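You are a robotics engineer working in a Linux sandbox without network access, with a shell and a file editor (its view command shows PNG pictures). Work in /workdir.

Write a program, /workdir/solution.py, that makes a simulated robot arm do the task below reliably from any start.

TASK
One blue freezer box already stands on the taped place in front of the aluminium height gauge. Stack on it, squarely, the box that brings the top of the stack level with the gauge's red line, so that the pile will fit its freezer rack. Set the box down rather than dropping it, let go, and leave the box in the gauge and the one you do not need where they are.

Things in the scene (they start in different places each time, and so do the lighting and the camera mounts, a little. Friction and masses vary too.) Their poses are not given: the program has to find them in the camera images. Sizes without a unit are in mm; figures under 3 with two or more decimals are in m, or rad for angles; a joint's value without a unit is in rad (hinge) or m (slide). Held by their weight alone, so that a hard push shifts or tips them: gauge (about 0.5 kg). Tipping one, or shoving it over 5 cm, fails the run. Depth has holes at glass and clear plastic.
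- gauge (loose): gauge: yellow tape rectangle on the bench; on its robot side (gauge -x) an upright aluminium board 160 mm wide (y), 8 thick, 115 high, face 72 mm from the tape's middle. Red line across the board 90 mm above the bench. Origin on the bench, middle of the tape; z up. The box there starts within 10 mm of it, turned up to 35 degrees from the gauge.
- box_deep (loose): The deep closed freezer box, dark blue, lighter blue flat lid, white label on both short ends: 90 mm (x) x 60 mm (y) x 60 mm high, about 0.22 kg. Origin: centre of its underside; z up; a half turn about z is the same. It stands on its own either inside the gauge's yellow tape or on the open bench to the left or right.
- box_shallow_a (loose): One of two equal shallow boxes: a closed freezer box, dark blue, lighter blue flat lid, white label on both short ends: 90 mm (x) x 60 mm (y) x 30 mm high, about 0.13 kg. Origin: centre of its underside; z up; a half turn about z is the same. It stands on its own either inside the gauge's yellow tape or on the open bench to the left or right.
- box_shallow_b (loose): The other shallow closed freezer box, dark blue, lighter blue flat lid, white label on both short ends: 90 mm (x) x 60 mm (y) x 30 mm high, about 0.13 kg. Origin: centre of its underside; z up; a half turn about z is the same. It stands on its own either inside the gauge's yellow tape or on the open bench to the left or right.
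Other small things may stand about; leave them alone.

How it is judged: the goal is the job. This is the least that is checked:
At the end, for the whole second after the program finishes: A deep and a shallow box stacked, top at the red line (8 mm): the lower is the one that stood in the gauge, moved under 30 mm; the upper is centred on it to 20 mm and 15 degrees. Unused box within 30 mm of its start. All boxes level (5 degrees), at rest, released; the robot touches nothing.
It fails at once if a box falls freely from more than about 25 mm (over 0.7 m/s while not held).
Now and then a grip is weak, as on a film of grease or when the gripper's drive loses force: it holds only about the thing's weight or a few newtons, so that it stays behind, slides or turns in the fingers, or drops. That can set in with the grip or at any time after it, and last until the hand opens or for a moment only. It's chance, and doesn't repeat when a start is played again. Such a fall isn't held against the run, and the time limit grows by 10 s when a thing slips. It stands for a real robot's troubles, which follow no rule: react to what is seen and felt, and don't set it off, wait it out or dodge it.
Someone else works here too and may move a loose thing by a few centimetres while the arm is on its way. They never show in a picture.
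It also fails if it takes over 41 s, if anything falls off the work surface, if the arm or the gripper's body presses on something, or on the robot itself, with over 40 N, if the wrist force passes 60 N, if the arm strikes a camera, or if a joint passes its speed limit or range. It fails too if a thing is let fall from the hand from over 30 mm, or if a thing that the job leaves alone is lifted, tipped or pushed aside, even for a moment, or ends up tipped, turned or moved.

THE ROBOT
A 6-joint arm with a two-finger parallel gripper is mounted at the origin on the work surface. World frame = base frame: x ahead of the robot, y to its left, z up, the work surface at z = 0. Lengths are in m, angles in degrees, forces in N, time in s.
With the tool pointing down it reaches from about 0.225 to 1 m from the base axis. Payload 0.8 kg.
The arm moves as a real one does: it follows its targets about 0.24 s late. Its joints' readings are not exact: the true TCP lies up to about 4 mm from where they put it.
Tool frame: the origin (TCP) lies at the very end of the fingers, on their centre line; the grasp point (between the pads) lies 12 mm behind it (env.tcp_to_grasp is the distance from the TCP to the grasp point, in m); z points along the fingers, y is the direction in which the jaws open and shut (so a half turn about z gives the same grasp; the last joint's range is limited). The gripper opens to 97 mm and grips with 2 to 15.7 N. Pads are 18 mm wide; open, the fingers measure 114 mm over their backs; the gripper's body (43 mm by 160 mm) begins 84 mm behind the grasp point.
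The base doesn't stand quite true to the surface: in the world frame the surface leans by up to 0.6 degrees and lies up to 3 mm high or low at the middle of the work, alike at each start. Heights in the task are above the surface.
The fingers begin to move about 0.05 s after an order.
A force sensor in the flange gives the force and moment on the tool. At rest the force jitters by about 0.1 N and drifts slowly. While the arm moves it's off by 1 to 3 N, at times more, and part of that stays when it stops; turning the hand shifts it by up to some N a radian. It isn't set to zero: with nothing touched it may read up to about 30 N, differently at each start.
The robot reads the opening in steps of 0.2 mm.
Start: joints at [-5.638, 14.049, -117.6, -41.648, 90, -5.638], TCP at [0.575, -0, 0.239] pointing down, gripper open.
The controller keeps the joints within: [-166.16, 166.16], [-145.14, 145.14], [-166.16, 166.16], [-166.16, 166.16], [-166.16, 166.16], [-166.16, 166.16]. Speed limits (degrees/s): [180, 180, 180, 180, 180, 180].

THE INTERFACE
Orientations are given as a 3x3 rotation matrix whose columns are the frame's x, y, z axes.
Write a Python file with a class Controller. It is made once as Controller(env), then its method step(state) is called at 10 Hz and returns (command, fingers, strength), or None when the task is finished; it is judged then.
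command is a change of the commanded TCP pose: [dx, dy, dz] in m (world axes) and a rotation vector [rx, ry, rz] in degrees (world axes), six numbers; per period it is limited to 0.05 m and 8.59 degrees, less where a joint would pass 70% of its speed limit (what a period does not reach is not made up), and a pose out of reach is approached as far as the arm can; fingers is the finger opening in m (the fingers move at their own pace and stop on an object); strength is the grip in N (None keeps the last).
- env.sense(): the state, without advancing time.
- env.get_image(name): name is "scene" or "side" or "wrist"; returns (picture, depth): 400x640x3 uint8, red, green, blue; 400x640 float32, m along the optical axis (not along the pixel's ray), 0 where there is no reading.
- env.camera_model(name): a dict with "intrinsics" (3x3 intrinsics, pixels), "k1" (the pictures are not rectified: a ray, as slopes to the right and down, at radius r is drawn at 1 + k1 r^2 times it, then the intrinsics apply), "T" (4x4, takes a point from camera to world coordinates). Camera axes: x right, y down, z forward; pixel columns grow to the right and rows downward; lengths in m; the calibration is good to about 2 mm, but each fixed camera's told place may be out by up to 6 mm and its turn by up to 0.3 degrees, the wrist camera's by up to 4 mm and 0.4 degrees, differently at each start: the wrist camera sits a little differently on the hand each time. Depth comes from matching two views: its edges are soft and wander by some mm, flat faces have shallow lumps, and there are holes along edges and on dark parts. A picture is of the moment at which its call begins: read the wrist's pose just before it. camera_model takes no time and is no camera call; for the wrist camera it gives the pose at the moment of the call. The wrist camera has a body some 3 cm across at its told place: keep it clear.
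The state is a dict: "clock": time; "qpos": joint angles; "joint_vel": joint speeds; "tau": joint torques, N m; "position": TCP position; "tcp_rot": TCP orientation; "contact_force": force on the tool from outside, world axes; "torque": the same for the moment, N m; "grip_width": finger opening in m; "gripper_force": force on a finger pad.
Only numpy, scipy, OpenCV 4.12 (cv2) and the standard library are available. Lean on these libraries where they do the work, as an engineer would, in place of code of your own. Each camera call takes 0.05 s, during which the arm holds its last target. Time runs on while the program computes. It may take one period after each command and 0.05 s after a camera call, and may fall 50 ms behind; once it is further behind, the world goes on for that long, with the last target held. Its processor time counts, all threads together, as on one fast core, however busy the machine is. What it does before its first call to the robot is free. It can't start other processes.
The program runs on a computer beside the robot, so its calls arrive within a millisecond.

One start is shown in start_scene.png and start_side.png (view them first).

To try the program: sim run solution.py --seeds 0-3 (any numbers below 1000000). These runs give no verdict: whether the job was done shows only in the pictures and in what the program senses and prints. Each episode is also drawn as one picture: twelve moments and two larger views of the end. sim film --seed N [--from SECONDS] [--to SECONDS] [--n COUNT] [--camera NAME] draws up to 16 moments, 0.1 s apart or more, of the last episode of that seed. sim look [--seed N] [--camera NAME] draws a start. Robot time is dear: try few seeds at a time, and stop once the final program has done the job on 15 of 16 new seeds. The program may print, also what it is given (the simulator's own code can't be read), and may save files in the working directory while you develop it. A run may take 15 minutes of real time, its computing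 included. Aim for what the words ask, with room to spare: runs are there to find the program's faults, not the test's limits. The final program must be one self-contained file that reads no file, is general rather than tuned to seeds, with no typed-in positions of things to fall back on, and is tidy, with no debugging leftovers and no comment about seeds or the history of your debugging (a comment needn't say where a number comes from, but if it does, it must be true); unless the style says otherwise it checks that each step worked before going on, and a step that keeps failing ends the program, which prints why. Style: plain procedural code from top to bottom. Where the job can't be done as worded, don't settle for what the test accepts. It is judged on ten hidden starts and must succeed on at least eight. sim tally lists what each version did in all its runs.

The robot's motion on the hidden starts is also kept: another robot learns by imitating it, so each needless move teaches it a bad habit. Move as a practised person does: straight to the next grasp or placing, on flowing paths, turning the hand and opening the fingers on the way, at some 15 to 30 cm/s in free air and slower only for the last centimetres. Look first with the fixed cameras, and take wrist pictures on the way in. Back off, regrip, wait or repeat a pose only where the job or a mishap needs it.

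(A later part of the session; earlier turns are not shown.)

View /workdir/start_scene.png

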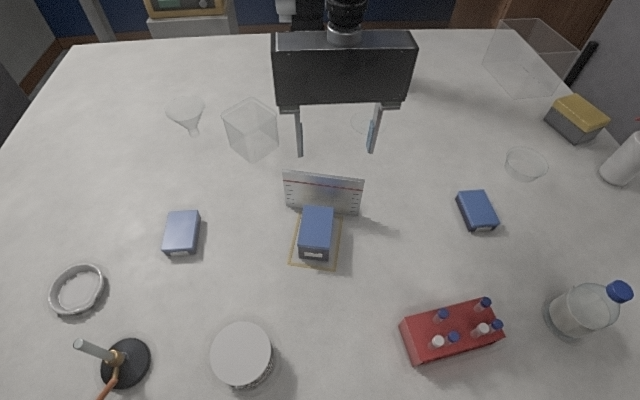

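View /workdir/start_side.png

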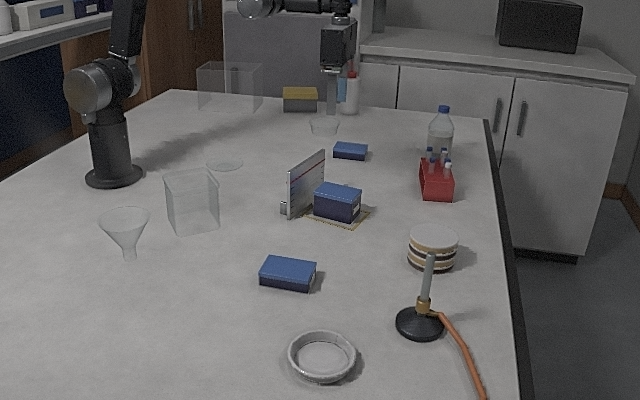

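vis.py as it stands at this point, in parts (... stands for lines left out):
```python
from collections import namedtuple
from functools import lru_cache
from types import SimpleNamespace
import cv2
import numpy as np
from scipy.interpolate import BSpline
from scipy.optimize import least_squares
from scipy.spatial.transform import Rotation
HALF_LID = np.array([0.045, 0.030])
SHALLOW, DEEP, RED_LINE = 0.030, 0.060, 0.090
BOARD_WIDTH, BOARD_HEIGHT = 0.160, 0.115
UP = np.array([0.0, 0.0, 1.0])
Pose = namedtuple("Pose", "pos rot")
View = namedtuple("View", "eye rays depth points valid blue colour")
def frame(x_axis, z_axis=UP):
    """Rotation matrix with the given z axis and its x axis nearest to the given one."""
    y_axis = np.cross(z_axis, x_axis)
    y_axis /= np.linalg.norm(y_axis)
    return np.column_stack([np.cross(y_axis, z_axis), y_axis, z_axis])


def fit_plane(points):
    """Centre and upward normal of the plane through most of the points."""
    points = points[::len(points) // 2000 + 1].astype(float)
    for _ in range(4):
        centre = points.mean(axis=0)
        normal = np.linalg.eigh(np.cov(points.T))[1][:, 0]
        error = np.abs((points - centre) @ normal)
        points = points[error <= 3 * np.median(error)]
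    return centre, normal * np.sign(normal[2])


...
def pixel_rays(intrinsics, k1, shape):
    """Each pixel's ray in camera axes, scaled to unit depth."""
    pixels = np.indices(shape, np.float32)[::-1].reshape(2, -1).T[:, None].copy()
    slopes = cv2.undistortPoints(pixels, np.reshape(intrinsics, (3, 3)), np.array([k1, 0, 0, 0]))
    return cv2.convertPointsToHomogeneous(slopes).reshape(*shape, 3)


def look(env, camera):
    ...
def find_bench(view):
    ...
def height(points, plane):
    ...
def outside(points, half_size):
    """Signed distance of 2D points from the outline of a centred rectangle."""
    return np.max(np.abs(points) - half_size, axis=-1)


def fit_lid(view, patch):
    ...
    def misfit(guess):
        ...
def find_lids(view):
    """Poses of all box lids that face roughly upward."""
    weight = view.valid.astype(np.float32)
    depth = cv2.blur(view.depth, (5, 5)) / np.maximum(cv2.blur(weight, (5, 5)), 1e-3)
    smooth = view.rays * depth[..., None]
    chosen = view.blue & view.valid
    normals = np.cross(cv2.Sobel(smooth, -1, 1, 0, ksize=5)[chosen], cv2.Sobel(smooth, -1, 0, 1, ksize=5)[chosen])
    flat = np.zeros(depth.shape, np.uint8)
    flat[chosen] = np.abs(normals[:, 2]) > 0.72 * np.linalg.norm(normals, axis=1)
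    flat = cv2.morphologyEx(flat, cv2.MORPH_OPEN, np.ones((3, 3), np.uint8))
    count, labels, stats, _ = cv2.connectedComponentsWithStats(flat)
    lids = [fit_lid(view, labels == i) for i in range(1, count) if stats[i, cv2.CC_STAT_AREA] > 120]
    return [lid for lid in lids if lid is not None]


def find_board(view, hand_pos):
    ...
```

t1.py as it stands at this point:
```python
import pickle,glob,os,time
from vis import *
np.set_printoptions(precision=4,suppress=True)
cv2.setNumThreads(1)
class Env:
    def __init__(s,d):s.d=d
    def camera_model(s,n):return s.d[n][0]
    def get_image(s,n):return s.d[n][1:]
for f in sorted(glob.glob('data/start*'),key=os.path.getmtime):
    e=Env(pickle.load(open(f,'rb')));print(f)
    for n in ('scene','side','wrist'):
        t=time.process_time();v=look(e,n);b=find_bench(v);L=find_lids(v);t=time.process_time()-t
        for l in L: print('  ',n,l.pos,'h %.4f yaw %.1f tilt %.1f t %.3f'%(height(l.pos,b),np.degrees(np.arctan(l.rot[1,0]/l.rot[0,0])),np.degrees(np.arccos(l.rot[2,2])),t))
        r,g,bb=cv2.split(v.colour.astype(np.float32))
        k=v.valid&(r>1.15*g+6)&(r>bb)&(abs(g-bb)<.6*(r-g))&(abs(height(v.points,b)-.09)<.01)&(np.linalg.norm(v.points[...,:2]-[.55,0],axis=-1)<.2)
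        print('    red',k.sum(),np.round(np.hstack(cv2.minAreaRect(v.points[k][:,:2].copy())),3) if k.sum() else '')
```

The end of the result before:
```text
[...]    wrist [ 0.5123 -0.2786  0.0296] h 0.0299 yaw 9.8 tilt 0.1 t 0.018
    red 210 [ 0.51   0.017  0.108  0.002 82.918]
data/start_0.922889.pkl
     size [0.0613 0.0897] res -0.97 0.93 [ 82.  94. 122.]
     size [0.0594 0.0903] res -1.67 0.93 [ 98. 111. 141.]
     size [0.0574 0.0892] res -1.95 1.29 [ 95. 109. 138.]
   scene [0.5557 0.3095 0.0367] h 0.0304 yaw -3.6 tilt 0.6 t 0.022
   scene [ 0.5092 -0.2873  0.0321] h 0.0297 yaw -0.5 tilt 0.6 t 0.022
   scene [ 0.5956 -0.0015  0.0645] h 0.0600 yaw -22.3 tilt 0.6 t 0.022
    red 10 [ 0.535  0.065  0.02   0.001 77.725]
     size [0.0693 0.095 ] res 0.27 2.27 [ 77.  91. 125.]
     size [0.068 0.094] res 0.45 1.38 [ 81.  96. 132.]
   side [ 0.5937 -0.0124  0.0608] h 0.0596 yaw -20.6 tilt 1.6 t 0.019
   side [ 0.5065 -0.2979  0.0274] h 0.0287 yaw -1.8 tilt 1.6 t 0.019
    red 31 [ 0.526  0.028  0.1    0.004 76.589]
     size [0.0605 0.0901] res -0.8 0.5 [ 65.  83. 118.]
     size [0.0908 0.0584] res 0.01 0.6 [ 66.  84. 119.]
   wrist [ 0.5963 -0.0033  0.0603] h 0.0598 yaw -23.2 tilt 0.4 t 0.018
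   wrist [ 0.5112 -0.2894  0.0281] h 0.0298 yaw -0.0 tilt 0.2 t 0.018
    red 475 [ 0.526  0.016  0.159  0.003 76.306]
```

```bash
cd /workdir; cat > solution.py <<'E'
"""Stack, on the freezer box in the height gauge, the box that brings the pile to the red line.

A box's pose is that of its lid: origin in the middle of the top, x along its length, z up.
The steps of the job are generators that yield one robot command per period.
"""
from collections import namedtuple
from functools import lru_cache
from types import SimpleNamespace

import cv2
import numpy as np
from scipy.interpolate import BSpline, interp1d
from scipy.optimize import least_squares
from scipy.spatial.transform import Rotation

# The things (m).
SHALLOW, DEEP, RED_LINE = 0.030, 0.060, 0.090
HALF_LID = np.array([0.045, 0.030])
HALF_BOARD = np.array([0.004, 0.080])
BOARD_HEIGHT, BOARD_TO_TAPE = 0.115, 0.076

# The hand (m, N).
HALF_FINGER = np.array([0.010, 0.0045])
OPEN, GRIP_FORCE = 0.095, 15.0
TOUCH_FORCE, BUMP_FORCE = 2.0, 10.0

# Motion (m, s, degrees).
SPEED, ACCELERATION, TURN_SPEED = 0.27, 0.7, 55.0
CARRY_CLEARANCE = 0.035
MOVED = 0.010
ATTEMPTS = 5

UP = np.array([0.0, 0.0, 1.0])
HALF_TURN = np.diag([-1.0, -1.0, 1.0])
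POINT_DOWN = np.diag([1.0, -1.0, -1.0])

Pose = namedtuple("Pose", "pos rot")
View = namedtuple("View", "eye rays depth points height blueness")


class Failure(Exception):
    """The job cannot be carried on."""


# ---------------------------------------------------------------- geometry

def compose(a, b):
    return Pose(a.pos + a.rot @ b.pos, a.rot @ b.rot)


def inverse(a):
    return Pose(-a.rot.T @ a.pos, a.rot.T)


def frame(x_axis, z_axis=UP):
    """Rotation matrix with the given z axis and its x axis nearest to the given one."""
    y_axis = np.cross(z_axis, x_axis)
    y_axis /= np.linalg.norm(y_axis)
    return np.column_stack([np.cross(y_axis, z_axis), y_axis, z_axis])


def turn_between(a, b):
    """Rotation vector (degrees, world axes) that takes orientation a to b."""
    return Rotation.from_matrix(b @ a.T).as_rotvec(degrees=True)


def facing(pose, rot):
    """The pose or its half-turned twin, whichever is nearer to the given orientation."""
    return pose if pose.rot[:, 0] @ rot[:, 0] >= 0 else Pose(pose.pos, pose.rot @ HALF_TURN)


def angle_between(a, b):
    return np.linalg.norm(turn_between(a.rot, facing(b, a.rot).rot))


def apart(a, b):
    """Horizontal distance between two poses."""
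    return np.linalg.norm((a.pos - b.pos)[:2])


def at_height(pos, z):
    return np.array([pos[0], pos[1], z])


def outside(points, half_size):
    """Signed distance of 2D points from the outline of a centred rectangle."""
    return np.max(np.abs(points) - half_size, axis=-1)


def gap(a, half_a, b, half_b):
    """Free space between two rectangular footprints, negative if they overlap."""
    axes_a, axes_b = a.rot[:2, :2], b.rot[:2, :2]
    axes = np.vstack([axes_a.T, axes_b.T])
    return np.max(np.abs(axes @ (a.pos - b.pos)[:2])
                  - np.abs(axes @ axes_a) @ half_a - np.abs(axes @ axes_b) @ half_b)


def fit_plane(points):
    """Centre and upward normal of the plane through most of the points."""
    points = points[::len(points) // 2000 + 1].astype(float)
    for _ in range(4):
        centre = points.mean(axis=0)
        normal = np.linalg.eigh(np.cov(points.T))[1][:, 0]
        error = np.abs((points - centre) @ normal)
        points = points[error <= 3 * np.median(error)]
    return centre, normal * np.sign(normal[2])


# ---------------------------------------------------------------- vision

@lru_cache
def pixel_rays(intrinsics, k1, shape):
    """Each pixel's ray in camera axes, scaled to unit depth."""
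    pixels = np.indices(shape, np.float32)[::-1].reshape(2, -1).T[:, None].copy()
    slopes = cv2.undistortPoints(pixels, np.reshape(intrinsics, (3, 3)), np.array([k1, 0, 0, 0]))
    return cv2.convertPointsToHomogeneous(slopes).reshape(*shape, 3)


def look(env, camera, shift=0.0):
    """Take a picture: per pixel a world point, its height above the bench, and how blue it is."""
    model = env.camera_model(camera)
    colour, depth = env.get_image(camera)
    depth = cv2.medianBlur(depth, 3)
    pose = np.asarray(model["T"], np.float32)
    eye = np.float32(pose[:3, 3] + shift)
    rays = pixel_rays(tuple(np.ravel(model["intrinsics"])), model["k1"], depth.shape)
    rays = cv2.transform(rays, pose[:3, :3])
    points = eye + rays * depth[..., None]
    bench = (depth > 0) & (np.abs(points[..., 2]) < 0.02)
    centre, normal = fit_plane(points[bench])
    height = np.where(depth > 0, (points - centre) @ normal, 0)
    balanced = cv2.blur(colour, (3, 3)) / np.float32(cv2.mean(colour, np.uint8(bench))[:3])
    red, blue = balanced[..., 0], balanced[..., 2]
    return View(eye, rays, depth, points, height, (blue - red) / (blue + red + 0.01))


def fit_lid(view, patch):
    """Pose of the lid that a flat patch of pixels belongs to, or None if it is no lid.

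    A rectangle of the lid's size is fitted to the outline, leaving out the parts made by the
    picture's border or by something in front, so that a partly hidden lid is found too.
    """
    palest, typical = np.percentile(view.blueness[patch], [10, 60])
    if typical < 0.05:
        return None
    centre, normal = fit_plane(view.points[patch])
    above = cv2.transform(view.points, np.r_[normal, -centre @ normal][None])
    on_lid = (np.abs(above) < 0.005) & (view.blueness > 0.5 * palest)
    labels = cv2.connectedComponents(np.uint8(on_lid), connectivity=4)[1]
    label = np.bincount(labels[patch]).argmax()
    if label == 0:
        return None
    contours = cv2.findContours(np.uint8(labels == label), cv2.RETR_EXTERNAL, cv2.CHAIN_APPROX_NONE)[0]
    col, row = contours[0][:, 0].T
    rays = view.rays[row, col]
    axes = frame([1, 0, 0], normal)
    eye = view.eye - centre
    outline = (eye - rays * (eye @ normal / (rays @ normal))[:, None]) @ axes[:, :2]
    hidden = cv2.dilate(np.uint8((view.depth > 0) & (above > 0.010)), np.ones((13, 13), np.uint8),
                        borderType=cv2.BORDER_CONSTANT, borderValue=1)
    edges = outline[hidden[row, col] == 0]
    middle, size, angle = cv2.minAreaRect(np.float32(outline))
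    if len(edges) < 30 or not (0.072 < max(size) < 0.110 and 0.035 < min(size) < 0.080):
        return None

    def in_lid_axes(guess):
        c, s = np.cos(guess[2]), np.sin(guess[2])
        return (edges - guess[:2]) @ [[c, -s], [s, c]]

    fit = least_squares(lambda guess: 1000 * outside(in_lid_axes(guess), HALF_LID),
                        [*middle, np.radians(angle + (90 if size[0] < size[1] else 0))],
                        loss="cauchy", f_scale=2, x_scale=[1, 1, 25], max_nfev=20)
    on_end, on_side = np.mean(np.abs(np.abs(in_lid_axes(fit.x)) - HALF_LID) < 0.004, axis=0)
    if np.mean(np.abs(fit.fun) < 4) < 0.7 or min(on_end, on_side) < 0.15:
        return None
    x, y, yaw = fit.x
    is_level = normal[2] > np.cos(np.radians(3))
    return Pose(centre + axes @ [x, y, 0],
                frame(axes @ [np.cos(yaw), np.sin(yaw), 0], UP if is_level else normal))


def find_lids(view):
    """Poses of all box lids that face roughly upward."""
    share = cv2.blur(np.float32(view.depth > 0), (5, 5))
    surface = view.rays * (cv2.blur(view.depth, (5, 5)) / np.maximum(share, 1e-3))[..., None]
    raised = (view.height > 0.015) & (view.height < 0.25) & (view.blueness > 0)
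    normals = np.cross(cv2.Sobel(surface, -1, 1, 0, ksize=5)[raised],
                       cv2.Sobel(surface, -1, 0, 1, ksize=5)[raised])
    flat = np.zeros(raised.shape, np.uint8)
    flat[raised] = np.abs(normals[:, 2]) > 0.75 * np.linalg.norm(normals, axis=1)
    flat = cv2.morphologyEx(flat, cv2.MORPH_OPEN, np.ones((3, 3), np.uint8))
    count, labels, stats, _ = cv2.connectedComponentsWithStats(flat)
    lids = [fit_lid(view, labels == i) for i in range(1, count) if stats[i, cv2.CC_STAT_AREA] > 150]
    return [lid for lid in lids if lid]


def find_board(view):
    """Pose of the gauge's upright board (x axis towards the tape), or None."""
    points = view.points[np.abs(view.height - RED_LINE) < 0.018][:, :2]
    points = points[np.linalg.norm(points, axis=1) < 1]
    cells = tuple(((points + 1) * 200).astype(int).T)
    plan_view = np.zeros((401, 401), np.uint8)
    plan_view[cells] = 1
    labels = cv2.connectedComponents(cv2.dilate(plan_view, np.ones((4, 4), np.uint8)))[1][cells]
    for label in np.flatnonzero(np.bincount(labels) > 150):
        group = points[labels == label]
        along, origin = cv2.fitLine(group, cv2.DIST_L1, 0, 1e-4, 1e-3).reshape(2, 2)
        normal = np.array([along[1], -along[0]])
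        normal *= np.sign(normal @ origin)
        on_face = np.abs((group - origin) @ normal) < 0.005
        if on_face.mean() < 0.75:
            continue
        ends = np.percentile((group[on_face] - origin) @ along, [0.5, 99.5])
        if abs(np.ptp(ends) - 2 * HALF_BOARD[1]) < 0.03:
            middle = origin + along * ends.mean() - normal * HALF_BOARD[0]
            return Pose(np.r_[middle, 0.0], frame(np.r_[normal, 0.0]))
    return None


def match(lids, known, reach=0.07):
    """The lid that can be the known one, perhaps shifted along the bench, or None."""
    near = [lid for lid in lids if abs(lid.pos[2] - known.pos[2]) < 0.014 and apart(lid, known) < reach]
    return facing(min(near, key=lambda lid: apart(lid, known)), known.rot) if near else None


def survey(env):
    """Find the gauge and the boxes, and choose the box that completes the stack."""
    board, boxes = None, []
    for camera in ("scene", "side", "scene", "wrist"):
        view = look(env, camera)
        board = board or find_board(view)
        for lid in find_lids(view):
            if all(apart(lid, box) > 0.04 for box in boxes):
                boxes.append(lid)
        if board and len(boxes) >= 3:
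            break
    if not board or not boxes:
        raise Failure("the gauge and its box were not found")
    tape = compose(board, Pose(np.array([BOARD_TO_TAPE, 0, 0]), np.eye(3)))
    base, *loose = sorted(boxes, key=lambda box: apart(box, tape))
    if apart(base, tape) > 0.06:
        raise Failure("no box was found in the gauge")
    fitting = [box for box in loose if abs(base.pos[2] + box.pos[2] - RED_LINE) < 0.045
               and abs(abs(base.pos[2] - box.pos[2]) - (DEEP - SHALLOW)) < 0.015]
    if not fitting:
        raise Failure("no box was found that brings the stack to the red line")
    box = min(fitting, key=lambda box: apart(box, base) + 0.001 * angle_between(box, base))

    # The wrist camera guides the hand, so the scene camera is shifted to agree with it.
    close_up = match(find_lids(look(env, "wrist")), base, reach=0.02) or base
    shift = close_up.pos - base.pos
    return SimpleNamespace(base=close_up, box=Pose(box.pos + shift, box.rot), scene_shift=shift,
                           box_height=DEEP if box.pos[2] > base.pos[2] else SHALLOW,
                           spares=[other for other in loose if other is not box],
                           board=Pose(board.pos + shift, board.rot))


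def watch_gauge(env, world):
    """Note with the scene camera whether the gauge or its box was moved; returns the lids seen."""
    view = look(env, "scene", world.scene_shift)
    lids = find_lids(view)
    base, board = match(lids, world.base), find_board(view)
    if base and (apart(base, world.base) > 0.006 or angle_between(base, world.base) > 8):
        world.base = Pose(at_height(base.pos, world.base.pos[2]), frame(base.rot[:, 0]))
    if board and (apart(board, world.board) > MOVED or angle_between(board, world.board) > 5):
        world.board = board
    return lids


def find_box(lids, world):
    """Among the lids, that of the box being stacked, wherever it has got to, or None."""
    others = [lid for lid in lids
              if not any(match([lid], known, reach=0.045) for known in (world.base, *world.spares))]
    return min(others, key=lambda lid: apart(lid, world.box), default=None)


# ---------------------------------------------------------------- motion

def hand_pose(env):
    state = env.sense()
    return Pose(np.array(state["position"]), np.array(state["tcp_rot"]))


def order(arm, target):
    """The command that moves the arm's target to the given pose."""
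    change = np.r_[target.pos - arm.target.pos, turn_between(arm.target.rot, target.rot)]
    arm.target = target
    return change, arm.opening, GRIP_FORCE


def plan(start, corners, goal):
    """A smooth path that rounds the corners, turns the hand on the way and lands slowly."""
    points = np.array([start.pos, *corners, goal.pos])
    knots = np.r_[0, 0, np.linspace(0, 1, len(points) - 1), 1, 1]
    points = BSpline(knots, points, 2)(np.linspace(0, 1, 120))
    steps = np.linalg.norm(np.diff(points, axis=0), axis=1) + 1e-7
    run = np.r_[0, np.cumsum(steps)]
    length = run[-1]
    ramp = np.clip((run / length - 0.05) / 0.75, 0, 1)
    blend = ramp * ramp * (3 - 2 * ramp)
    bend = np.linalg.norm(np.gradient(np.gradient(points, run, axis=0), run, axis=0), axis=1)
    twist = np.gradient(blend, run) * np.linalg.norm(turn_between(start.rot, goal.rot))
    speed = np.minimum.reduce([np.minimum(SPEED, 0.015 + 4.0 * (length - run)),
                               np.sqrt(ACCELERATION / np.clip(bend, 1, 200)),
                               TURN_SPEED / np.maximum(twist, 1)])
    for i in reversed(range(len(steps))):
        speed[i] = min(speed[i], np.sqrt(speed[i + 1] ** 2 + 2 * ACCELERATION * steps[i]))
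    return SimpleNamespace(start=start, goal=goal, length=length, left=length,
                           sample=interp1d(length - run, np.c_[points, blend, speed], axis=0))


def pose_along(path, left, goal):
    """The pose with a given way left to go, the path being bent to end at the latest goal."""
    *pos, blend, _ = path.sample(left)
    turn = Rotation.from_rotvec(blend * turn_between(path.start.rot, goal.rot), degrees=True)
    return Pose(pos + blend * (goal.pos - path.goal.pos), turn.as_matrix() @ path.start.rot)


def advance(env, arm, path, goal):
    """The next command along a path, making up for the time that pictures took."""
    clock = env.sense()["clock"]
    period = np.clip(clock - arm.clock, 0.1, 0.15) if arm.speed else 0.1
    arm.clock = clock
    arm.speed = min(arm.speed + ACCELERATION * period, path.sample(path.left)[-1])
    path.left = max(path.left - arm.speed * period, 0.0)
    if path.left == 0:
        arm.speed = 0.0
    wanted = pose_along(path, path.left, goal)
    move, turn = wanted.pos - arm.target.pos, turn_between(arm.target.rot, wanted.rot)
    excess = max(1, np.linalg.norm(move) / 0.048, np.linalg.norm(turn) / 8.4)
    turn = Rotation.from_rotvec(turn / excess, degrees=True).as_matrix()
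    return order(arm, Pose(arm.target.pos + move / excess, turn @ arm.target.rot))


def rise(env, arm, z):
    """Lift the hand straight up to the given height."""
    goal = Pose(at_height(arm.target.pos, max(z, arm.target.pos[2] + 0.01)), arm.target.rot)
    start = arm.target.pos
    count = int(np.ceil(10 * np.sqrt(6 * (goal.pos[2] - start[2]) / ACCELERATION)))
    for t in np.linspace(0, 1, count + 1)[1:]:
        yield order(arm, Pose(start + t * t * (3 - 2 * t) * (goal.pos - start), goal.rot))


# ---------------------------------------------------------------- the steps of the job

def choose_grasp(world, hand):
    """Hand pose and opening for a grasp across the box's width that leaves the fingers room."""
    depth = 0.021 if world.box_height == SHALLOW else 0.034
    obstacles = [(world.board, HALF_BOARD, BOARD_HEIGHT)]
    obstacles += [(box, HALF_LID, box.pos[2]) for box in (world.base, *world.spares)]
    options = [(along, deep, opening) for along in (0, 0.015, -0.015, 0.03, -0.03)
               for deep in (depth, 0.018) for opening in (OPEN, 0.082, 0.070)]
    for along, deep, opening in options:
        grasp = facing(compose(world.box, Pose(np.array([along, 0, -deep]), POINT_DOWN)), hand.rot)
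        reach = grasp.rot[:, 1] * (opening / 2 + HALF_FINGER[1])
        if all(tip[2] > top + 0.006 or gap(Pose(tip, grasp.rot), HALF_FINGER, thing, half) > 0.004
               for tip in (grasp.pos + reach, grasp.pos - reach) for thing, half, top in obstacles):
            return grasp, opening
    raise Failure("there is no room for the fingers beside the box")


def route_to_grasp(start, grasp, world):
    """A path that comes down on the box along the fingers, first rising if the hand is low."""
    if apart(start, grasp) < MOVED and angle_between(start, grasp) < 10:
        return plan(start, [(start.pos + grasp.pos) / 2], grasp)
    corners = [grasp.pos - back * grasp.rot[:, 2] for back in (0.11, 0.02)]
    safe = corners[0][2]
    if min(apart(start, world.base), apart(grasp, world.base)) < 0.2:
        safe = corners[0][2] = max(safe, BOARD_HEIGHT + 0.04)
    if start.pos[2] < safe - 0.04:
        corners.insert(0, at_height(start.pos, safe))
    return plan(start, corners, grasp)


def reach_box(env, arm, world):
    """Bring the open fingers round the box, following it with the cameras. True if they got there."""
    grasp, arm.opening = choose_grasp(world, arm.home)
    path = route_to_grasp(arm.target, grasp, world)
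    free_force = env.sense()["contact_force"][2]
    seen = False
    while path.left > 0:
        box = match(find_lids(look(env, "wrist")), world.box, reach=0.09)
        if box:
            seen, world.box = True, box
            grasp, arm.opening = choose_grasp(world, arm.home)
        if apart(grasp, path.goal) > MOVED:
            path = route_to_grasp(arm.target, grasp, world)
        yield advance(env, arm, path, grasp)
        if env.sense()["contact_force"][2] - free_force > BUMP_FORCE:
            print("The fingers met something on the way down.")
            yield order(arm, Pose(hand_pose(env).pos + 0.005 * UP, arm.target.rot))
            return False
    return seen


def holding(env):
    return abs(env.sense()["grip_width"] - 2 * HALF_LID[1]) < 0.006


def grip(env, arm):
    """Close the fingers. True if they stopped on the box."""
    arm.opening = 0.040
    for _ in range(15):
        before = env.sense()["grip_width"]
        yield order(arm, arm.target)
        if holding(env) and before - env.sense()["grip_width"] < 0.001:
            return True
    print("The fingers did not close on the box.")
    return False


def stacked_pose(world):
    """Where the box belongs: square on the lower one, and clear of the board."""
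    tight = np.clip(0.007 - gap(world.base, HALF_LID, world.board, HALF_BOARD), 0, 0.006)
    return Pose(world.base.pos + world.box_height * UP + tight * world.board.rot[:, 0], world.base.rot)


def route_to_stack(start, goal, in_hand, world):
    """A low arc to the stack that swings round the front of the board, or else passes over it."""
    def board_gap(hand):
        return gap(compose(hand, in_hand), HALF_LID, world.board, HALF_BOARD)

    def arc(z, swing):
        corners = [at_height(goal.pos, z), goal.pos + 0.005 * UP]
        if swing:
            corners.insert(0, at_height((start.pos + goal.pos) / 2 + swing * world.board.rot[:, 0], z))
        if start.pos[2] < z - 0.02 and apart(start, goal) > 0.003:
            corners.insert(0, at_height(start.pos, z))
        return plan(start, corners, goal)

    gap_at_start, gap_at_goal = board_gap(start), board_gap(goal)
    for swing in np.arange(0, 0.13, 0.015):
        path = arc(goal.pos[2] + CARRY_CLEARANCE, swing)
        hands = (pose_along(path, left, goal) for left in np.linspace(0, path.length, 30))
        if all(board_gap(hand) + 0.002 > min(0.025, gap_at_start, gap_at_goal + 0.15 * apart(hand, goal))
               for hand in hands):
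            return path
    return arc(goal.pos[2] + 1.5 * BOARD_HEIGHT, 0)


def carry(env, arm, world):
    """Carry the box to the stack, watching it and the gauge. True if it is still in the hand."""
    def hand_goal():
        return facing_hand(compose(stacked_pose(world), inverse(in_hand)))

    def facing_hand(_):
        return compose(facing(stacked_pose(world), arm.home.rot @ in_hand.rot), inverse(in_hand))

    in_hand = gripped = compose(inverse(hand_pose(env)), world.box)
    goal = hand_goal()
    path = route_to_stack(arm.target, goal, in_hand, world)
    count = 0
    while path.left > 0:
        yield advance(env, arm, path, goal)
        if not holding(env):
            print("The box slipped out of the fingers.")
            return False
        count += 1
        hand, board = hand_pose(env), world.board
        if count % 3 == 0:
            watch_gauge(env, world)
        else:
            lids = find_lids(look(env, "wrist"))
            world.base = match(lids, world.base) or world.base
            box = find_box(lids, world)
            if box:
                in_hand = facing(compose(inverse(hand), box), in_hand.rot)
        world.box = compose(hand, in_hand)
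        goal = hand_goal()
        if apart(goal, path.goal) > MOVED or world.board is not board:
            path = route_to_stack(arm.target, goal, in_hand, world)
    return True


def touch_down(env, arm):
    """Ease the box down until the wrist feels it borne. True if it was."""
    hanging = env.sense()["contact_force"][2]
    for _ in range(15):
        yield order(arm, Pose(arm.target.pos - 0.0007 * UP, arm.target.rot))
        if env.sense()["contact_force"][2] - hanging > TOUCH_FORCE:
            return True
    return False


def let_go(env, arm):
    arm.opening, arm.speed = OPEN, 0.0
    for _ in range(15):
        yield order(arm, arm.target)
        if env.sense()["grip_width"] > 0.068:
            return
    raise Failure("the fingers do not open")


def stack_box(env):
    start = hand_pose(env)
    arm = SimpleNamespace(home=start, target=start, opening=OPEN, speed=0.0, clock=0.0)
    world = survey(env)
    for _ in range(ATTEMPTS):
        if (yield from reach_box(env, arm, world)) and (yield from grip(env, arm)):
            if (yield from carry(env, arm, world)):
                yield from touch_down(env, arm)
        yield from let_go(env, arm)
        yield from rise(env, arm, BOARD_HEIGHT + 0.025)
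        box = find_box(find_lids(look(env, "wrist")), world) or find_box(watch_gauge(env, world), world)
        if not box:
            raise Failure("the box is nowhere to be seen with its lid up")
        world.box = box
        wanted = stacked_pose(world)
        if np.linalg.norm(box.pos - wanted.pos) < 0.008 and angle_between(box, wanted) < 5:
            print(f"Stacked: {1000 * apart(box, world.base):.1f} mm and "
                  f"{angle_between(box, world.base):.1f} degrees off the lower box.")
            return
    raise Failure(f"the box is not stacked after {ATTEMPTS} attempts")


class Controller:
    def __init__(self, env):
        self.job = stack_box(env)

    def step(self, state):
        try:
            return next(self.job, None)
        except Failure as reason:
            print(f"Stopped: {reason}.")
            return None
E
cat > t1.py <<'E'
import pickle,glob,os,time
from solution import *
np.set_printoptions(precision=4,suppress=True)
cv2.setNumThreads(1)
class Env:
    def __init__(s,d):s.d=d
    def camera_model(s,n):return s.d[n][0]
    def get_image(s,n):return s.d[n][1:]
def P(l): return 'None' if not l else '%s y%.1f t%.1f'%(l.pos,np.degrees(np.arctan(l.rot[1,0]/l.rot[0,0])),np.degrees(np.arccos(min(1,l.rot[2,2]))))
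if __name__=='__main__':
  for f in sorted(glob.glob('data/start*'),key=os.path.getmtime):
    e=Env(pickle.load(open(f,'rb')));print(f)
    for n in ('scene','side','wrist'):
        t=time.process_time();v=look(e,n);L=find_lids(v);b=find_board(v);t=time.process_time()-t
        print('  ',n,'%.3f'%t,[P(l) for l in sorted(L,key=lambda l:l.pos[1])],'B',P(b))
    w=survey(e);print('  ->',P(w.box),w.box_height)
E
python3 t1.py
cat > log_tail.py <<'E'

# ---- development wrapper
import pickle
np.set_printoptions(precision=1,suppress=True,linewidth=200)
def P(l): return 'None' if not l else '%s y%.1f t%.1f'%(l.pos*1000,np.degrees(np.arctan(l.rot[1,0]/l.rot[0,0])),np.degrees(np.arccos(min(1,abs(l.rot[2,2])))))
_C=Controller; _fl=find_lids; NOTE=[]; FR=[]; _order=order; _survey=survey; G={}
def survey(env):
    G['w']=w=_survey(env); print('base',P(w.base),'box',P(w.box),'board',P(w.board),'gap %.1f'%(1000*gap(w.base,HALF_LID,w.board,HALF_BOARD))); return w
def order(arm,t):
    G['arm']=arm; return _order(arm,t)
def find_lids(v):
    L=_fl(v); h=G['hand']
    NOTE.append(G['cam'][0]+':'+' | '.join(('H'+P(compose(inverse(h),l)) if np.linalg.norm(l.pos-h.pos)<.05 else P(l)) for l in L if G['cam']=='wrist' or 'w' not in G or apart(l,G['w'].base)<.1)); return L
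class E:
    def __init__(s,e): s.e=e; s.sense=e.sense
    def camera_model(s,n):
        G['hand']=hand_pose(s.e); G['cam']=n; s.m=s.e.camera_model(n); return s.m
    def get_image(s,n):
        t=s.e.sense()['clock']; r=s.e.get_image(n); FR.append((t,n,s.m)+tuple(r)); return r
class Controller(_C):
    def __init__(s,env): s.env=env; s.log=[]; _C.__init__(s,E(env))
    def step(s,st):
        r=_C.step(s,st)
        g=s.job
        while g.gi_yieldfrom is not None: g=g.gi_yieldfrom
        s.phase=g.__name__
        s.log.append('%5.2f %-10s p%s c%s F%s w%.1f g%.1f %s'%(st['clock'],s.phase,st['position']*1000,G['arm'].target.pos*1000 if 'arm' in G else '',st['contact_force'],st['grip_width']*1000,st['gripper_force'],' '.join(NOTE))); NOTE.clear()
        if r is None:
            tag='%.6f'%FR[0][2]['T'][0][3]; print('tag',tag)
            open('data/log_%s.txt'%tag,'w').write('\n'.join(s.log)+'\n'); pickle.dump(FR,open('data/fr_%s.pkl'%tag,'wb'))
        return r
E
cat solution.py log_tail.py > dev.py
```

```text
data/start_0.925317.pkl
   scene 0.067 ['[ 0.511  -0.3016  0.0574] y-5.3 t0.0', '[ 0.5068 -0.0321  0.0284] y12.4 t0.0', '[0.5433 0.2808 0.0296] y-0.2 t0.0'] B [ 0.4334 -0.0345  0.    ] y3.1 t0.0
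   side 0.050 ['[ 0.5127 -0.3068  0.0537] y-6.1 t0.0', '[ 0.5102 -0.0368  0.0232] y11.2 t0.0'] B [ 0.4347 -0.0366  0.    ] y1.7 t0.0
   wrist 0.055 ['[ 0.5061 -0.0355  0.0333] y13.1 t0.0'] B [ 0.4325 -0.0331  0.    ] y3.1 t0.0
  -> [ 0.5103 -0.305   0.0622] y-5.3 t0.0 0.06
data/start_0.926098.pkl
   scene 0.034 ['[ 0.5095 -0.2924  0.0256] y-11.2 t0.0', '[ 0.5296 -0.02    0.028 ] y1.8 t0.0', '[0.491  0.321  0.0618] y-26.2 t0.0'] B [ 0.4517 -0.002   0.    ] y-14.3 t0.0
   side 0.032 ['[ 0.5124 -0.2984  0.0245] y-10.2 t0.0', '[ 0.5304 -0.0246  0.0284] y0.7 t0.0', '[0.4938 0.3169 0.0602] y-27.8 t3.6'] B [0.4547 0.0015 0.    ] y-13.2 t0.0
   wrist 0.041 ['[ 0.507  -0.2992  0.031 ] y-9.7 t0.0', '[ 0.5264 -0.027   0.0318] y4.0 t0.0'] B [ 0.45   -0.0109  0.    ] y-14.0 t0.0
  -> [0.4879 0.314  0.0657] y-26.2 t0.0 0.06
data/start_0.909690.pkl
   scene 0.036 ['[ 0.4998 -0.2888  0.0229] y0.8 t0.0', '[0.5515 0.051  0.0564] y12.2 t0.0', '[0.5225 0.275  0.0282] y-2.9 t0.0'] B [0.4782 0.032  0.    ] y15.5 t0.0
   side 0.032 ['[ 0.5    -0.2971  0.0267] y1.3 t0.0', '[0.5521 0.0422 0.0589] y14.2 t0.0'] B None
   wrist 0.041 ['[ 0.4979 -0.2871  0.0313] y1.6 t0.0', '[0.5486 0.0511 0.0639] y12.7 t0.0', '[0.5191 0.2727 0.0358] y-1.7 t0.0'] B [0.4763 0.0328 0.    ] y15.6 t0.0
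  -> [0.5197 0.2751 0.0357] y-2.9 t0.0 0.03
data/start_0.906728.pkl
   scene 0.033 ['[ 0.5527 -0.3422  0.0335] y-10.0 t0.0', '[ 0.5679 -0.0267  0.0367] y-15.3 t0.0', '[0.5203 0.3354 0.0698] y-8.9 t0.0'] B [ 0.4887 -0.0076  0.    ] y-16.9 t0.0
   side 0.032 ['[ 0.5549 -0.347   0.0279] y-11.4 t0.0', '[ 0.5676 -0.0313  0.0302] y-13.5 t0.0'] B [ 0.4901 -0.0075  0.    ] y-17.6 t0.0
   wrist 0.035 ['[ 0.5666 -0.028   0.0332] y-14.1 t0.0'] B [ 0.4888 -0.0106  0.    ] y-16.5 t0.0
  -> [0.5189 0.334  0.0663] y-8.9 t0.0 0.06
data/start_0.913121.pkl
   scene 0.034 ['[ 0.5147 -0.2746  0.0335] y10.3 t0.0', '[0.5813 0.0349 0.0348] y-9.8 t0.0', '[0.4703 0.3379 0.0655] y-20.6 t0.0'] B [0.5079 0.0436 0.    ] y-7.3 t0.0
   side 0.030 ['[ 0.5079 -0.287   0.0317] y7.4 t0.0', '[0.573  0.0222 0.0351] y-7.5 t0.0'] B [0.5038 0.0341 0.    ] y-7.6 t0.0
   wrist 0.032 ['[ 0.5123 -0.2786  0.0296] y9.8 t0.0', '[0.5798 0.0313 0.0315] y-7.3 t0.0'] B [0.5076 0.0336 0.    ] y-7.4 t0.0
  -> [0.4689 0.3344 0.0621] y-20.6 t0.0 0.06
data/start_0.922889.pkl
   scene 0.039 ['[ 0.5085 -0.2884  0.0321] y0.3 t0.0', '[ 0.5954 -0.0004  0.0645] y-23.3 t0.0', '[0.5557 0.3095 0.0367] y-3.9 t0.0'] B [0.5182 0.0187 0.    ] y-14.3 t0.0
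   side 0.034 ['[ 0.5066 -0.2978  0.0274] y-1.8 t0.0', '[ 0.5938 -0.0107  0.0605] y-21.9 t4.0'] B [0.5175 0.0121 0.    ] y-15.1 t0.0
   wrist 0.039 ['[ 0.5113 -0.2894  0.0281] y-0.1 t0.0', '[ 0.5963 -0.0033  0.0603] y-23.1 t0.0'] B [0.5216 0.0158 0.    ] y-14.1 t0.0
  -> [ 0.5094 -0.2913  0.0279] y0.3 t0.0 0.03
```

```bash
cd /workdir; sim run dev.py --seeds 0-1; cat data/log_*; ls pics
```

```text
seed 0: ran (7.9 s, 0.05 s of it while the program computed)
  peaks (forces smoothed over 0.04 s; joint_speed as a share of its limit): {'wrist_N': 4.59, 'joint_speed': 0.23}
  printed:
    base [566.6 -28.1  33.2] y-14.2 t0.0 box [518.9 334.   66.3] y-8.9 t0.0 board [487.4  -9.   -3.5] y-16.9 t0.0 gap 30.9
    Stacked: 1.7 mm and 0.0 degrees off the lower box.
    tag 0.906728
seed 1: ran (7.32 s, 0.12 s of it while the program computed)
  peaks (forces smoothed over 0.04 s; joint_speed as a share of its limit): {'wrist_N': 8.2, 'joint_speed': 0.27}
  printed:
    base [548.6  51.1  63.9] y12.8 t0.0 box [519.6 275.1  35.7] y-2.9 t0.0 board [475.3  32.1   7.5] y15.5 t0.0 gap 25.3
    Stacked: 1.0 mm and 0.0 degrees off the lower box.
    tag 0.909690
seed 0 drawn, picture: /workdir/pics/film_8_0.png
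seed 1 drawn, picture: /workdir/pics/film_8_1.png
2 run
 0.00 reach_box  p[574.5   0.  237.7] c[573.4   6.7 236.1] F[  4.8   8.8 -14.8] w96.5 g0.0 s:[520.3 335.4  69.8] y-8.9 t0.0 | [567.9 -26.7  36.7] y-15.3 t0.0 | [ 552.7 -342.2   33.5] y-10.0 t0.0 w:[566.6 -28.1  33.2] y-14.2 t0.0 w:[566.6 -28.3  33.2] y-13.9 t0.0
 0.30 reach_box  p[574.5   0.1 237.7] c[569.2  31.9 229.7] F[  4.6   8.8 -14.9] w95.6 g0.0 w:[566.5 -28.2  33.2] y-14.3 t0.0
 0.45 reach_box  p[574.9   2.  238. ] c[562.7  70.6 219.6] F[  4.8   8.  -14.5] w95.0 g0.0 w:[566.2 -28.   33.1] y-14.1 t0.0
 0.60 reach_box  p[573.5  17.4 236.4] c[556.3 109.1 209.1] F[  4.2   7.6 -14.9] w95.0 g0.0 w:[566.7 -27.9  33. ] y-14.1 t0.0
 0.75 reach_box  p[568.7  46.5 229.5] c[549.9 147.5 197.9] F[  3.3   7.5 -13.9] w95.0 g0.0 w:[566.6 -27.7  32.8] y-13.7 t0.0
 0.90 reach_box  p[563.2  82.1 220. ] c[543.6 185.7 186. ] F[  4.2   7.9 -15.1] w95.0 g0.0 w:[567.4 -27.2  32.6] y-13.9 t0.0
 1.05 reach_box  p[557.1 119.8 209.5] c[536.7 223.3 173.2] F[  4.8   8.4 -14.8] w95.0 g0.0 w:[567.6 -26.6  32.4] y-14.0 t0.0 | [518.1 333.6  66.5] y-9.3 t0.0
 1.20 reach_box  p[550.9 157.9 198.2] c[530.6 261.4 158.5] F[  6.1   9.5 -15.4] w95.0 g0.0 w:[568.  -26.5  32.1] y-13.8 t0.0 | [518.4 334.6  66.3] y-10.3 t0.0
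 1.35 reach_box  p[543.2 195.6 185.2] c[525. 298. 141.] F[  4.8   9.  -16.1] w95.0 g0.0 w:[568.5 -25.3  31.8] y-13.1 t0.0 | [518.8 335.1  65.9] y-10.1 t0.0
 1.50 reach_box  p[533.2 232.3 168.8] c[520.1 330.  116.5] F[  5.5   9.6 -15. ] w95.0 g0.0 w:[519.3 335.3  65.7] y-9.8 t0.0
 1.65 reach_box  p[527.4 269.4 153.3] c[519.6 335.9  93.4] F[  6.    9.5 -14. ] w95.0 g0.0 w:[519.6 335.9  65.4] y-10.1 t0.0
 1.80 reach_box  p[522.2 303.5 133.4] c[519.9 336.5  56. ] F[  4.9   9.1 -15. ] w95.0 g0.0 w:[519.9 336.5  65.2] y-9.9 t0.0
 1.95 reach_box  p[518.7 323.9 110.5] c[519.8 336.6  38.7] F[  6.7   9.2 -14.9] w95.0 g0.0 w:H[ -1.  -12.8  45.5] y0.1 t0.1
 2.10 reach_box  p[518.6 332.4  81.8] c[520.1 336.4  31.7] F[  5.1   8.8 -14.3] w95.0 g0.0 w:H[ 0.8 -4.1 16.9] y-0.1 t0.0
 2.25 reach_box  p[518.9 335.3  56.7] c[520.4 336.2  30.9] F[  5.5   8.8 -14.2] w95.0 g0.0 w:H[ 1.3 -1.2 -8.2] y-0.0 t0.0
 2.40 grip       p[519.2 335.8  41.5] c[520.4 336.2  30.9] F[  5.4   9.  -15.4] w95.0 g0.0 
 2.50 grip       p[519.3 335.7  36.1] c[520.4 336.2  30.9] F[  5.4   8.5 -15. ] w91.7 g0.0 
 2.60 grip       p[519.3 335.7  33.5] c[520.4 336.2  30.9] F[  5.6   8.6 -14.6] w79.0 g0.0 
 2.70 grip       p[519.4 335.9  32.4] c[520.4 336.2  30.9] F[  5.7   9.8 -14.1] w64.4 g0.2 
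 2.80 grip       p[520.1 336.1  32.3] c[520.4 336.2  30.9] F[  4.4   7.9 -12.2] w59.9 g15.0 
 2.90 carry      p[520.5 336.3  32.3] c[520.5 335.9  37.9] F[  4.1   7.6 -10.9] w59.9 g15.0 
 3.00 carry      p[520.7 336.4  32.3] c[524.2 328.   62.3] F[  4.2   7.5 -11.6] w59.9 g15.0 w:H[  1.4   2.8 -32.4] y-0.1 t0.2
 3.15 carry      p[520.5 336.3  32.4] c[533.  309.2  80.4] F[  6.9   9.3 -15.8] w59.9 g15.0 w:H[  1.4   2.9 -32.4] y-0.0 t0.1
 3.30 carry      p[520.5 333.9  44.9] c[546.9 279.3  91.6] F[  5.1   9.1 -18.7] w59.9 g15.0 s:[566.2 -28.4  33.1] y-15.7 t0.0
 3.45 carry      p[528.8 322.1  67.4] c[563.9 243.3  95.6] F[  4.6   9.7 -16.3] w59.9 g15.0 w:H[  1.3   2.9 -32.4] y-0.1 t0.1
 3.60 carry      p[541.5 299.2  84.4] c[579.9 206.7  95.7] F[  4.3   9.4 -18.6] w59.9 g15.0 w:H[  1.1   2.9 -32.4] y-0.2 t0.4
 3.75 carry      p[556.7 268.2  93.5] c[591.8 168.6  95.7] F[  5.3   9.5 -17.9] w59.9 g15.0 s:[566.1 -27.9  32.8] y-15.3 t0.0
 3.90 carry      p[571.8 233.1  96.7] c[598.4 129.1  95.7] F[  5.7   8.6 -18.6] w59.9 g15.0 w:H[  1.    2.9 -32.4] y-0.2 t0.5
 4.05 carry      p[585.6 196.   97.6] c[597.9  89.1  95.8] F[  5.9   9.2 -17.5] w59.9 g15.0 w:H[  1.    3.  -32.4] y-0.2 t0.5
 4.20 carry      p[595.7 157.4  97.9] c[589.3  49.8  95.7] F[  6.7   8.4 -16.5] w59.9 g15.0 s:[566.1 -27.7  33. ] y-14.8 t0.0
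 4.35 carry      p[599.8 117.5  97.9] c[579.2  12.   93.2] F[  6.3   8.1 -18.6] w59.9 g15.0 w:[568.3 -27.1  32.2] y-13.4 t0.0 | H[  1.    2.9 -32.4] y-0.3 t0.6
 4.50 carry      p[596.8  77.6  97.9] c[568.8 -21.9  84.9] F[  6.2   9.  -18. ] w59.9 g15.0 w:[568.  -27.5  32.4] y-14.0 t0.0 | H[  1.1   2.9 -32.4] y-0.2 t0.7
 4.65 carry      p[589.4  38.6  96.7] c[568.1 -24.5  72.4] F[  6.8   8.9 -17.8] w59.9 g15.0 s:H[  0.3   3.9 -32.1] y-1.5 t0.7 | [566.8 -25.9  33.3] y-16.1 t0.0
 4.80 carry      p[580.    2.8  92.3] c[568.3 -24.5  62.7] F[  5.4   7.8 -18.3] w59.9 g15.0 w:H[  1.    3.  -32.4] y-0.2 t0.9
 4.95 carry      p[575.1 -16.7  87. ] c[568.5 -24.6  60. ] F[  6.3   8.6 -17. ] w59.9 g15.0 w:H[  1.    2.9 -32.4] y-0.1 t1.4
 5.10 touch_down p[571.2 -22.3  73.7] c[568.5 -24.6  59.3] F[  5.    8.6 -18.1] w59.9 g15.0 s:H[ -0.4   1.  -32. ] y4.8 t1.1
 5.25 touch_down p[569.5 -23.6  64.9] c[568.5 -24.6  58.6] F[  5.7   7.4 -17.1] w59.9 g15.0 
 5.35 touch_down p[569.2 -23.9  62.3] c[568.5 -24.6  57.9] F[  6.1   9.1 -16.7] w59.9 g15.0 
 5.45 let_go     p[569.5 -24.1  61.2] c[568.5 -24.6  57.9] F[  5.    9.1 -13.3] w59.9 g15.0 
 5.55 let_go     p[570.  -24.4  60.7] c[568.5 -24.6  57.9] F[  6.1   8.5 -13.9] w63.1 g0.0 
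 5.65 rise       p[570.  -24.6  60. ] c[568.5 -24.6  60.7] F[  5.5   8.7 -14.4] w75.9 g0.0 
 5.75 rise       p[569.6 -24.7  59.4] c[568.5 -24.6  68.2] F[  6.1   8.3 -14.6] w90.0 g0.0 
 5.85 rise       p[569.2 -24.6  59.2] c[568.5 -24.6  79.2] F[  5.9   8.7 -14.8] w94.5 g0.0 
 5.95 rise       p[567.7 -24.5  58.9] c[568.5 -24.6  92.1] F[  6.8   8.3 -15.2] w94.9 g0.0 
 6.05 rise       p[566.8 -24.4  64.6] c[568.5 -24.6 105.7] F[  5.8   8.6 -15.4] w95.0 g0.0 
 6.15 rise       p[566.1 -24.2  75. ] c[568.5 -24.6 118.7] F[  6.    8.8 -14.9] w95.0 g0.0 
 6.25 rise       p[565.1 -24.1  87.1] c[568.5 -24.6 129.6] F[  4.9   8.4 -15.3] w95.0 g0.0 
 6.35 rise       p[565.6 -24.2 100.2] c[568.5 -24.6 137.2] F[  5.7   8.4 -14.5] w95.0 g0.0 
 6.45 rise       p[565.9 -24.2 112.5] c[568.5 -24.6 140. ] F[  5.7   9.  -15.4] w95.0 g0.0 
 6.55 stack_box  p[566.5 -24.3 123.5] c[568.5 -24.6 140. ] F[  4.8   7.8 -15.5] w95.0 g0.0 w:H[ 2.9  1.7 30.5] y-0.1 t1.3
 0.00 reach_box  p[574.5   0.1 237.7] c[573.2   6.6 235.7] F[ 1.2 -8.6 -3.8] w96.5 g0.0 s:[522.5 275.   28.2] y-2.9 t0.0 | [551.5  51.   56.4] y12.2 t0.0 | [ 499.8 -288.8   22.9] y0.8 t0.0 w:[548.6  51.1  63.9] y12.8 t0.0 | [518.9 272.7  35.7] y-1.6 t0.0 | [ 497.8 -287.1   31.3] y1.7 t0.0 w:[548.7  51.1  63.9] y12.9 t0.0 | [518.9 272.5  35.7] y-1.3 t0.0 | [ 498.  -287.    31.3] y1.9 t0.0
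 0.30 reach_box  p[574.5   0.  237.7] c[568.2  31.3 228.1] F[ 1.  -8.8 -3.8] w95.6 g0.0 w:[548.5  51.   63.9] y13.1 t0.0 | [519.1 272.6  35.7] y-1.4 t0.0 | [ 498.2 -287.    31.2] y1.5 t0.0
 0.45 reach_box  p[575.    2.  238.1] c[560.6  68.9 215.9] F[ 0.9 -9.  -3.4] w95.0 g0.0 w:[548.7  51.1  63.9] y12.7 t0.0 | [518.9 272.7  35.7] y-1.3 t0.0 | [ 497.7 -286.8   31.2] y1.4 t0.0
 0.60 reach_box  p[572.9  17.  235.6] c[553.1 106.3 202.8] F[ 1.6 -9.2 -3.8] w95.0 g0.0 w:[548.8  51.3  63.8] y12.8 t0.0 | [519.1 273.2  35.6] y-0.7 t0.0 | [ 497.9 -287.1   31.3] y1.4 t0.0
 0.75 reach_box  p[567.2  45.6 226.7] c[545.7 143.3 188.6] F[ 1.6 -8.2 -5.6] w95.0 g0.0 w:[549.1  51.8  63.7] y13.1 t0.0 | [519.5 273.5  35.4] y-1.1 t0.0
 0.90 reach_box  p[560.6  80.2 215. ] c[538.6 180.2 172.8] F[ 1.4 -8.5 -3.5] w95.0 g0.0 w:[549.5  51.9  63.6] y13.1 t0.0 | [519.8 274.5  35.2] y-0.9 t0.0
 1.05 reach_box  p[553.5 116.7 201.8] c[531.6 215.7 154.8] F[ 0.5 -9.4 -2.8] w95.0 g0.0 w:[549.8  52.4  63.4] y13.2 t0.0 | [519.9 274.3  35.1] y-1.1 t0.0
 1.20 reach_box  p[546.5 153.5 187.2] c[525.2 249.6 132.7] F[ 1.2 -8.8 -4.1] w95.0 g0.0 w:[550.2  53.2  63.3] y13.1 t0.0 | [520.2 275.   34.9] y-1.5 t0.0
 1.35 reach_box  p[539.5 189.7 170.8] c[520.5 274.4 101.4] F[ 1.1 -9.1 -3.2] w95.0 g0.0 w:[550.5  53.9  63.2] y13.0 t0.0 | [520.2 275.5  34.7] y-1.2 t0.0
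 1.50 reach_box  p[532.2 224.4 150.8] c[520.8 276.   79.2] F[ 1.2 -8.9 -3.9] w95.0 g0.0 w:[550.6  55.   63. ] y13.4 t0.0 | [520.8 276.   34.5] y-1.4 t0.0
 1.65 reach_box  p[525.3 253.6 124.5] c[521.4 276.4  41.1] F[ 0.4 -6.8 -4. ] w95.0 g0.0 w:[521.4 276.4  34.3] y-0.8 t0.0
 1.80 reach_box  p[522.6 269.2  99. ] c[521.5 276.7  22. ] F[ 0.2 -7.6 -2.4] w95.0 g0.0 w:[521.5 276.7  34.2] y-1.1 t0.0
 1.95 reach_box  p[524.  275.4  69.8] c[522.  276.6  14.4] F[ 2.6 -7.5 -4.1] w95.0 g0.0 w:H[-2.2 -1.  35.7] y0.1 t0.4
 2.10 reach_box  p[523.2 276.9  42.4] c[522.2 276.5  13. ] F[ 1.3 -8.1 -3.8] w95.0 g0.0 w:H[-1.   0.4  8.4] y0.1 t0.2
 2.25 grip       p[522.7 277.   25.8] c[522.2 276.5  13. ] F[ 2.3 -7.9 -3.9] w95.0 g0.0 
 2.35 grip       p[522.5 276.9  19.8] c[522.2 276.5  13. ] F[ 1.5 -8.1 -3.6] w91.7 g0.0 
 2.45 grip       p[522.3 276.7  16.6] c[522.2 276.5  13. ] F[ 1.3 -8.2 -3.4] w79.0 g0.0 
 2.55 grip       p[522.3 276.7  15.2] c[522.2 276.5  13. ] F[ 1.  -8.1 -3.7] w64.4 g0.0 
 2.65 grip       p[522.6 276.5  14.9] c[522.2 276.5  13. ] F[-1.4 -9.1  2.1] w59.9 g15.0 
 2.75 carry      p[522.7 276.6  15. ] c[522.3 276.4  20. ] F[-1.2 -9.3  2.7] w59.9 g15.0 
 2.85 carry      p[522.7 276.6  15. ] c[522.7 272.5  45.9] F[-1.3 -9.1  3. ] w59.9 g15.0 w:H[  0.1  -1.1 -18.9] y-0.1 t0.2
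 3.00 carry      p[522.3 276.4  15. ] c[524.9 253.8  80.2] F[ 1.6 -8.1 -2.5] w59.9 g15.0 w:H[  0.2  -1.2 -18.9] y-0.0 t0.1
 3.15 carry      p[520.9 275.7  28. ] c[528.1 225.9  99.2] F[ 1.6 -7.4 -5.7] w59.9 g15.0 s:[549.2  50.6  63.6] y12.6 t0.0
 3.30 carry      p[523.2 266.9  56.5] c[532.6 187.2 108.7] F[ 0.9 -7.5 -5.9] w59.9 g15.0 w:H[  0.2  -1.2 -18.9] y-0.3 t0.1
 3.45 carry      p[526.6 246.6  82.1] c[537.3 146.8 109.9] F[ 1.3 -6.9 -4.3] w59.9 g15.0 w:H[  0.1  -1.  -18.9] y-0.3 t0.2
 3.60 carry      p[530.6 215.8  98.5] c[542.1 106.5 108.7] F[ 1.6 -7.8 -6.7] w59.9 g15.0 s:[548.9  51.6  63.7] y13.4 t0.0
 3.75 carry      p[535.3 178.6 106. ] c[549.2  69.3 103.3] F[ 3.5 -7.  -5.4] w59.9 g15.0 w:[550.6  53.8  62.9] y13.3 t0.0 | H[ -0.3  -1.  -18.9] y-0.2 t0.2
 3.90 carry      p[539.3 139.  107.1] c[550.9  52.   89. ] F[ 0.4 -7.3 -5.9] w59.9 g15.0 w:[550.3  53.   63. ] y13.2 t0.0 | H[ -0.4  -1.  -18.9] y-0.2 t0.1
 4.05 carry      p[545.6 101.  106.6] c[550.9  52.   77.8] F[ 2.  -6.9 -5.1] w59.9 g15.0 s:H[ -1.2  -0.5 -20.1] y-0.2 t0.2 | [548.5  52.1  63.8] y13.2 t0.0
 4.20 carry      p[550.7  73.2 101.7] c[551.1  52.   74.1] F[ 1.7 -8.7 -4.9] w59.9 g15.0 w:H[ -0.4  -1.1 -18.9] y-0.1 t0.6
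 4.35 touch_down p[551.5  59.8  89.1] c[551.1  52.   73.4] F[ 1.8 -7.7 -4.8] w59.9 g15.0 w:H[ -0.5  -1.1 -18.9] y-0.1 t0.4
 4.50 touch_down p[551.3  54.7  79.7] c[551.1  52.   72.7] F[ 2.3 -7.6 -4.4] w59.9 g15.0 
 4.60 touch_down p[551.3  53.4  76.7] c[551.1  52.   72. ] F[ 2.3 -7.8 -4.7] w59.9 g15.0 
 4.70 touch_down p[551.6  52.7  75.2] c[551.1  52.   71.3] F[ 1.7 -7.9 -5. ] w59.9 g15.0 
 4.80 touch_down p[551.8  52.3  74.3] c[551.1  52.   70.6] F[ 2.2 -6.7 -3.7] w59.9 g15.0 
 4.90 let_go     p[552.1  52.4  74. ] c[551.1  52.   70.6] F[-1.8 -7.5  3.9] w59.9 g15.0 
 5.00 let_go     p[552.2  52.3  73.4] c[551.1  52.   70.6] F[ 1.7 -8.  -2.8] w63.1 g0.0 
 5.10 rise       p[552.1  52.3  72.3] c[551.1  52.   73.6] F[ 2.  -7.2 -3.5] w75.9 g0.0 
 5.20 rise       p[552.   52.3  71.8] c[551.1  52.   81.5] F[ 2.  -7.4 -3.1] w90.0 g0.0 
 5.30 rise       p[552.   52.3  71.8] c[551.1  52.   92.6] F[ 2.1 -7.6 -2.9] w94.5 g0.0 
 5.40 rise       p[550.3  52.   71.7] c[551.1  52.  105.3] F[ 1.9 -8.3 -4. ] w94.9 g0.0 
 5.50 rise       p[549.2  51.8  77.7] c[551.1  52.  118. ] F[ 2.  -8.4 -4.5] w95.0 g0.0 
 5.60 rise       p[547.9  51.8  87.8] c[551.1  52.  129.2] F[ 1.4 -6.9 -4.8] w95.0 g0.0 
 5.70 rise       p[547.9  51.8 100.1] c[551.1  52.  137. ] F[ 1.5 -8.3 -4.8] w95.0 g0.0 
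 5.80 rise       p[548.6  51.8 112.4] c[551.1  52.  140. ] F[ 2.3 -7.9 -4.5] w95.0 g0.0 
 5.90 stack_box  p[549.3  51.8 123.4] c[551.1  52.  140. ] F[ 1.2 -7.1 -4.2] w95.0 g0.0 w:H[ 2.  -1.3 30.3] y-0.1 t0.5
film_8_0.png
film_8_1.png
```

View /workdir/pics/film_8_0.png

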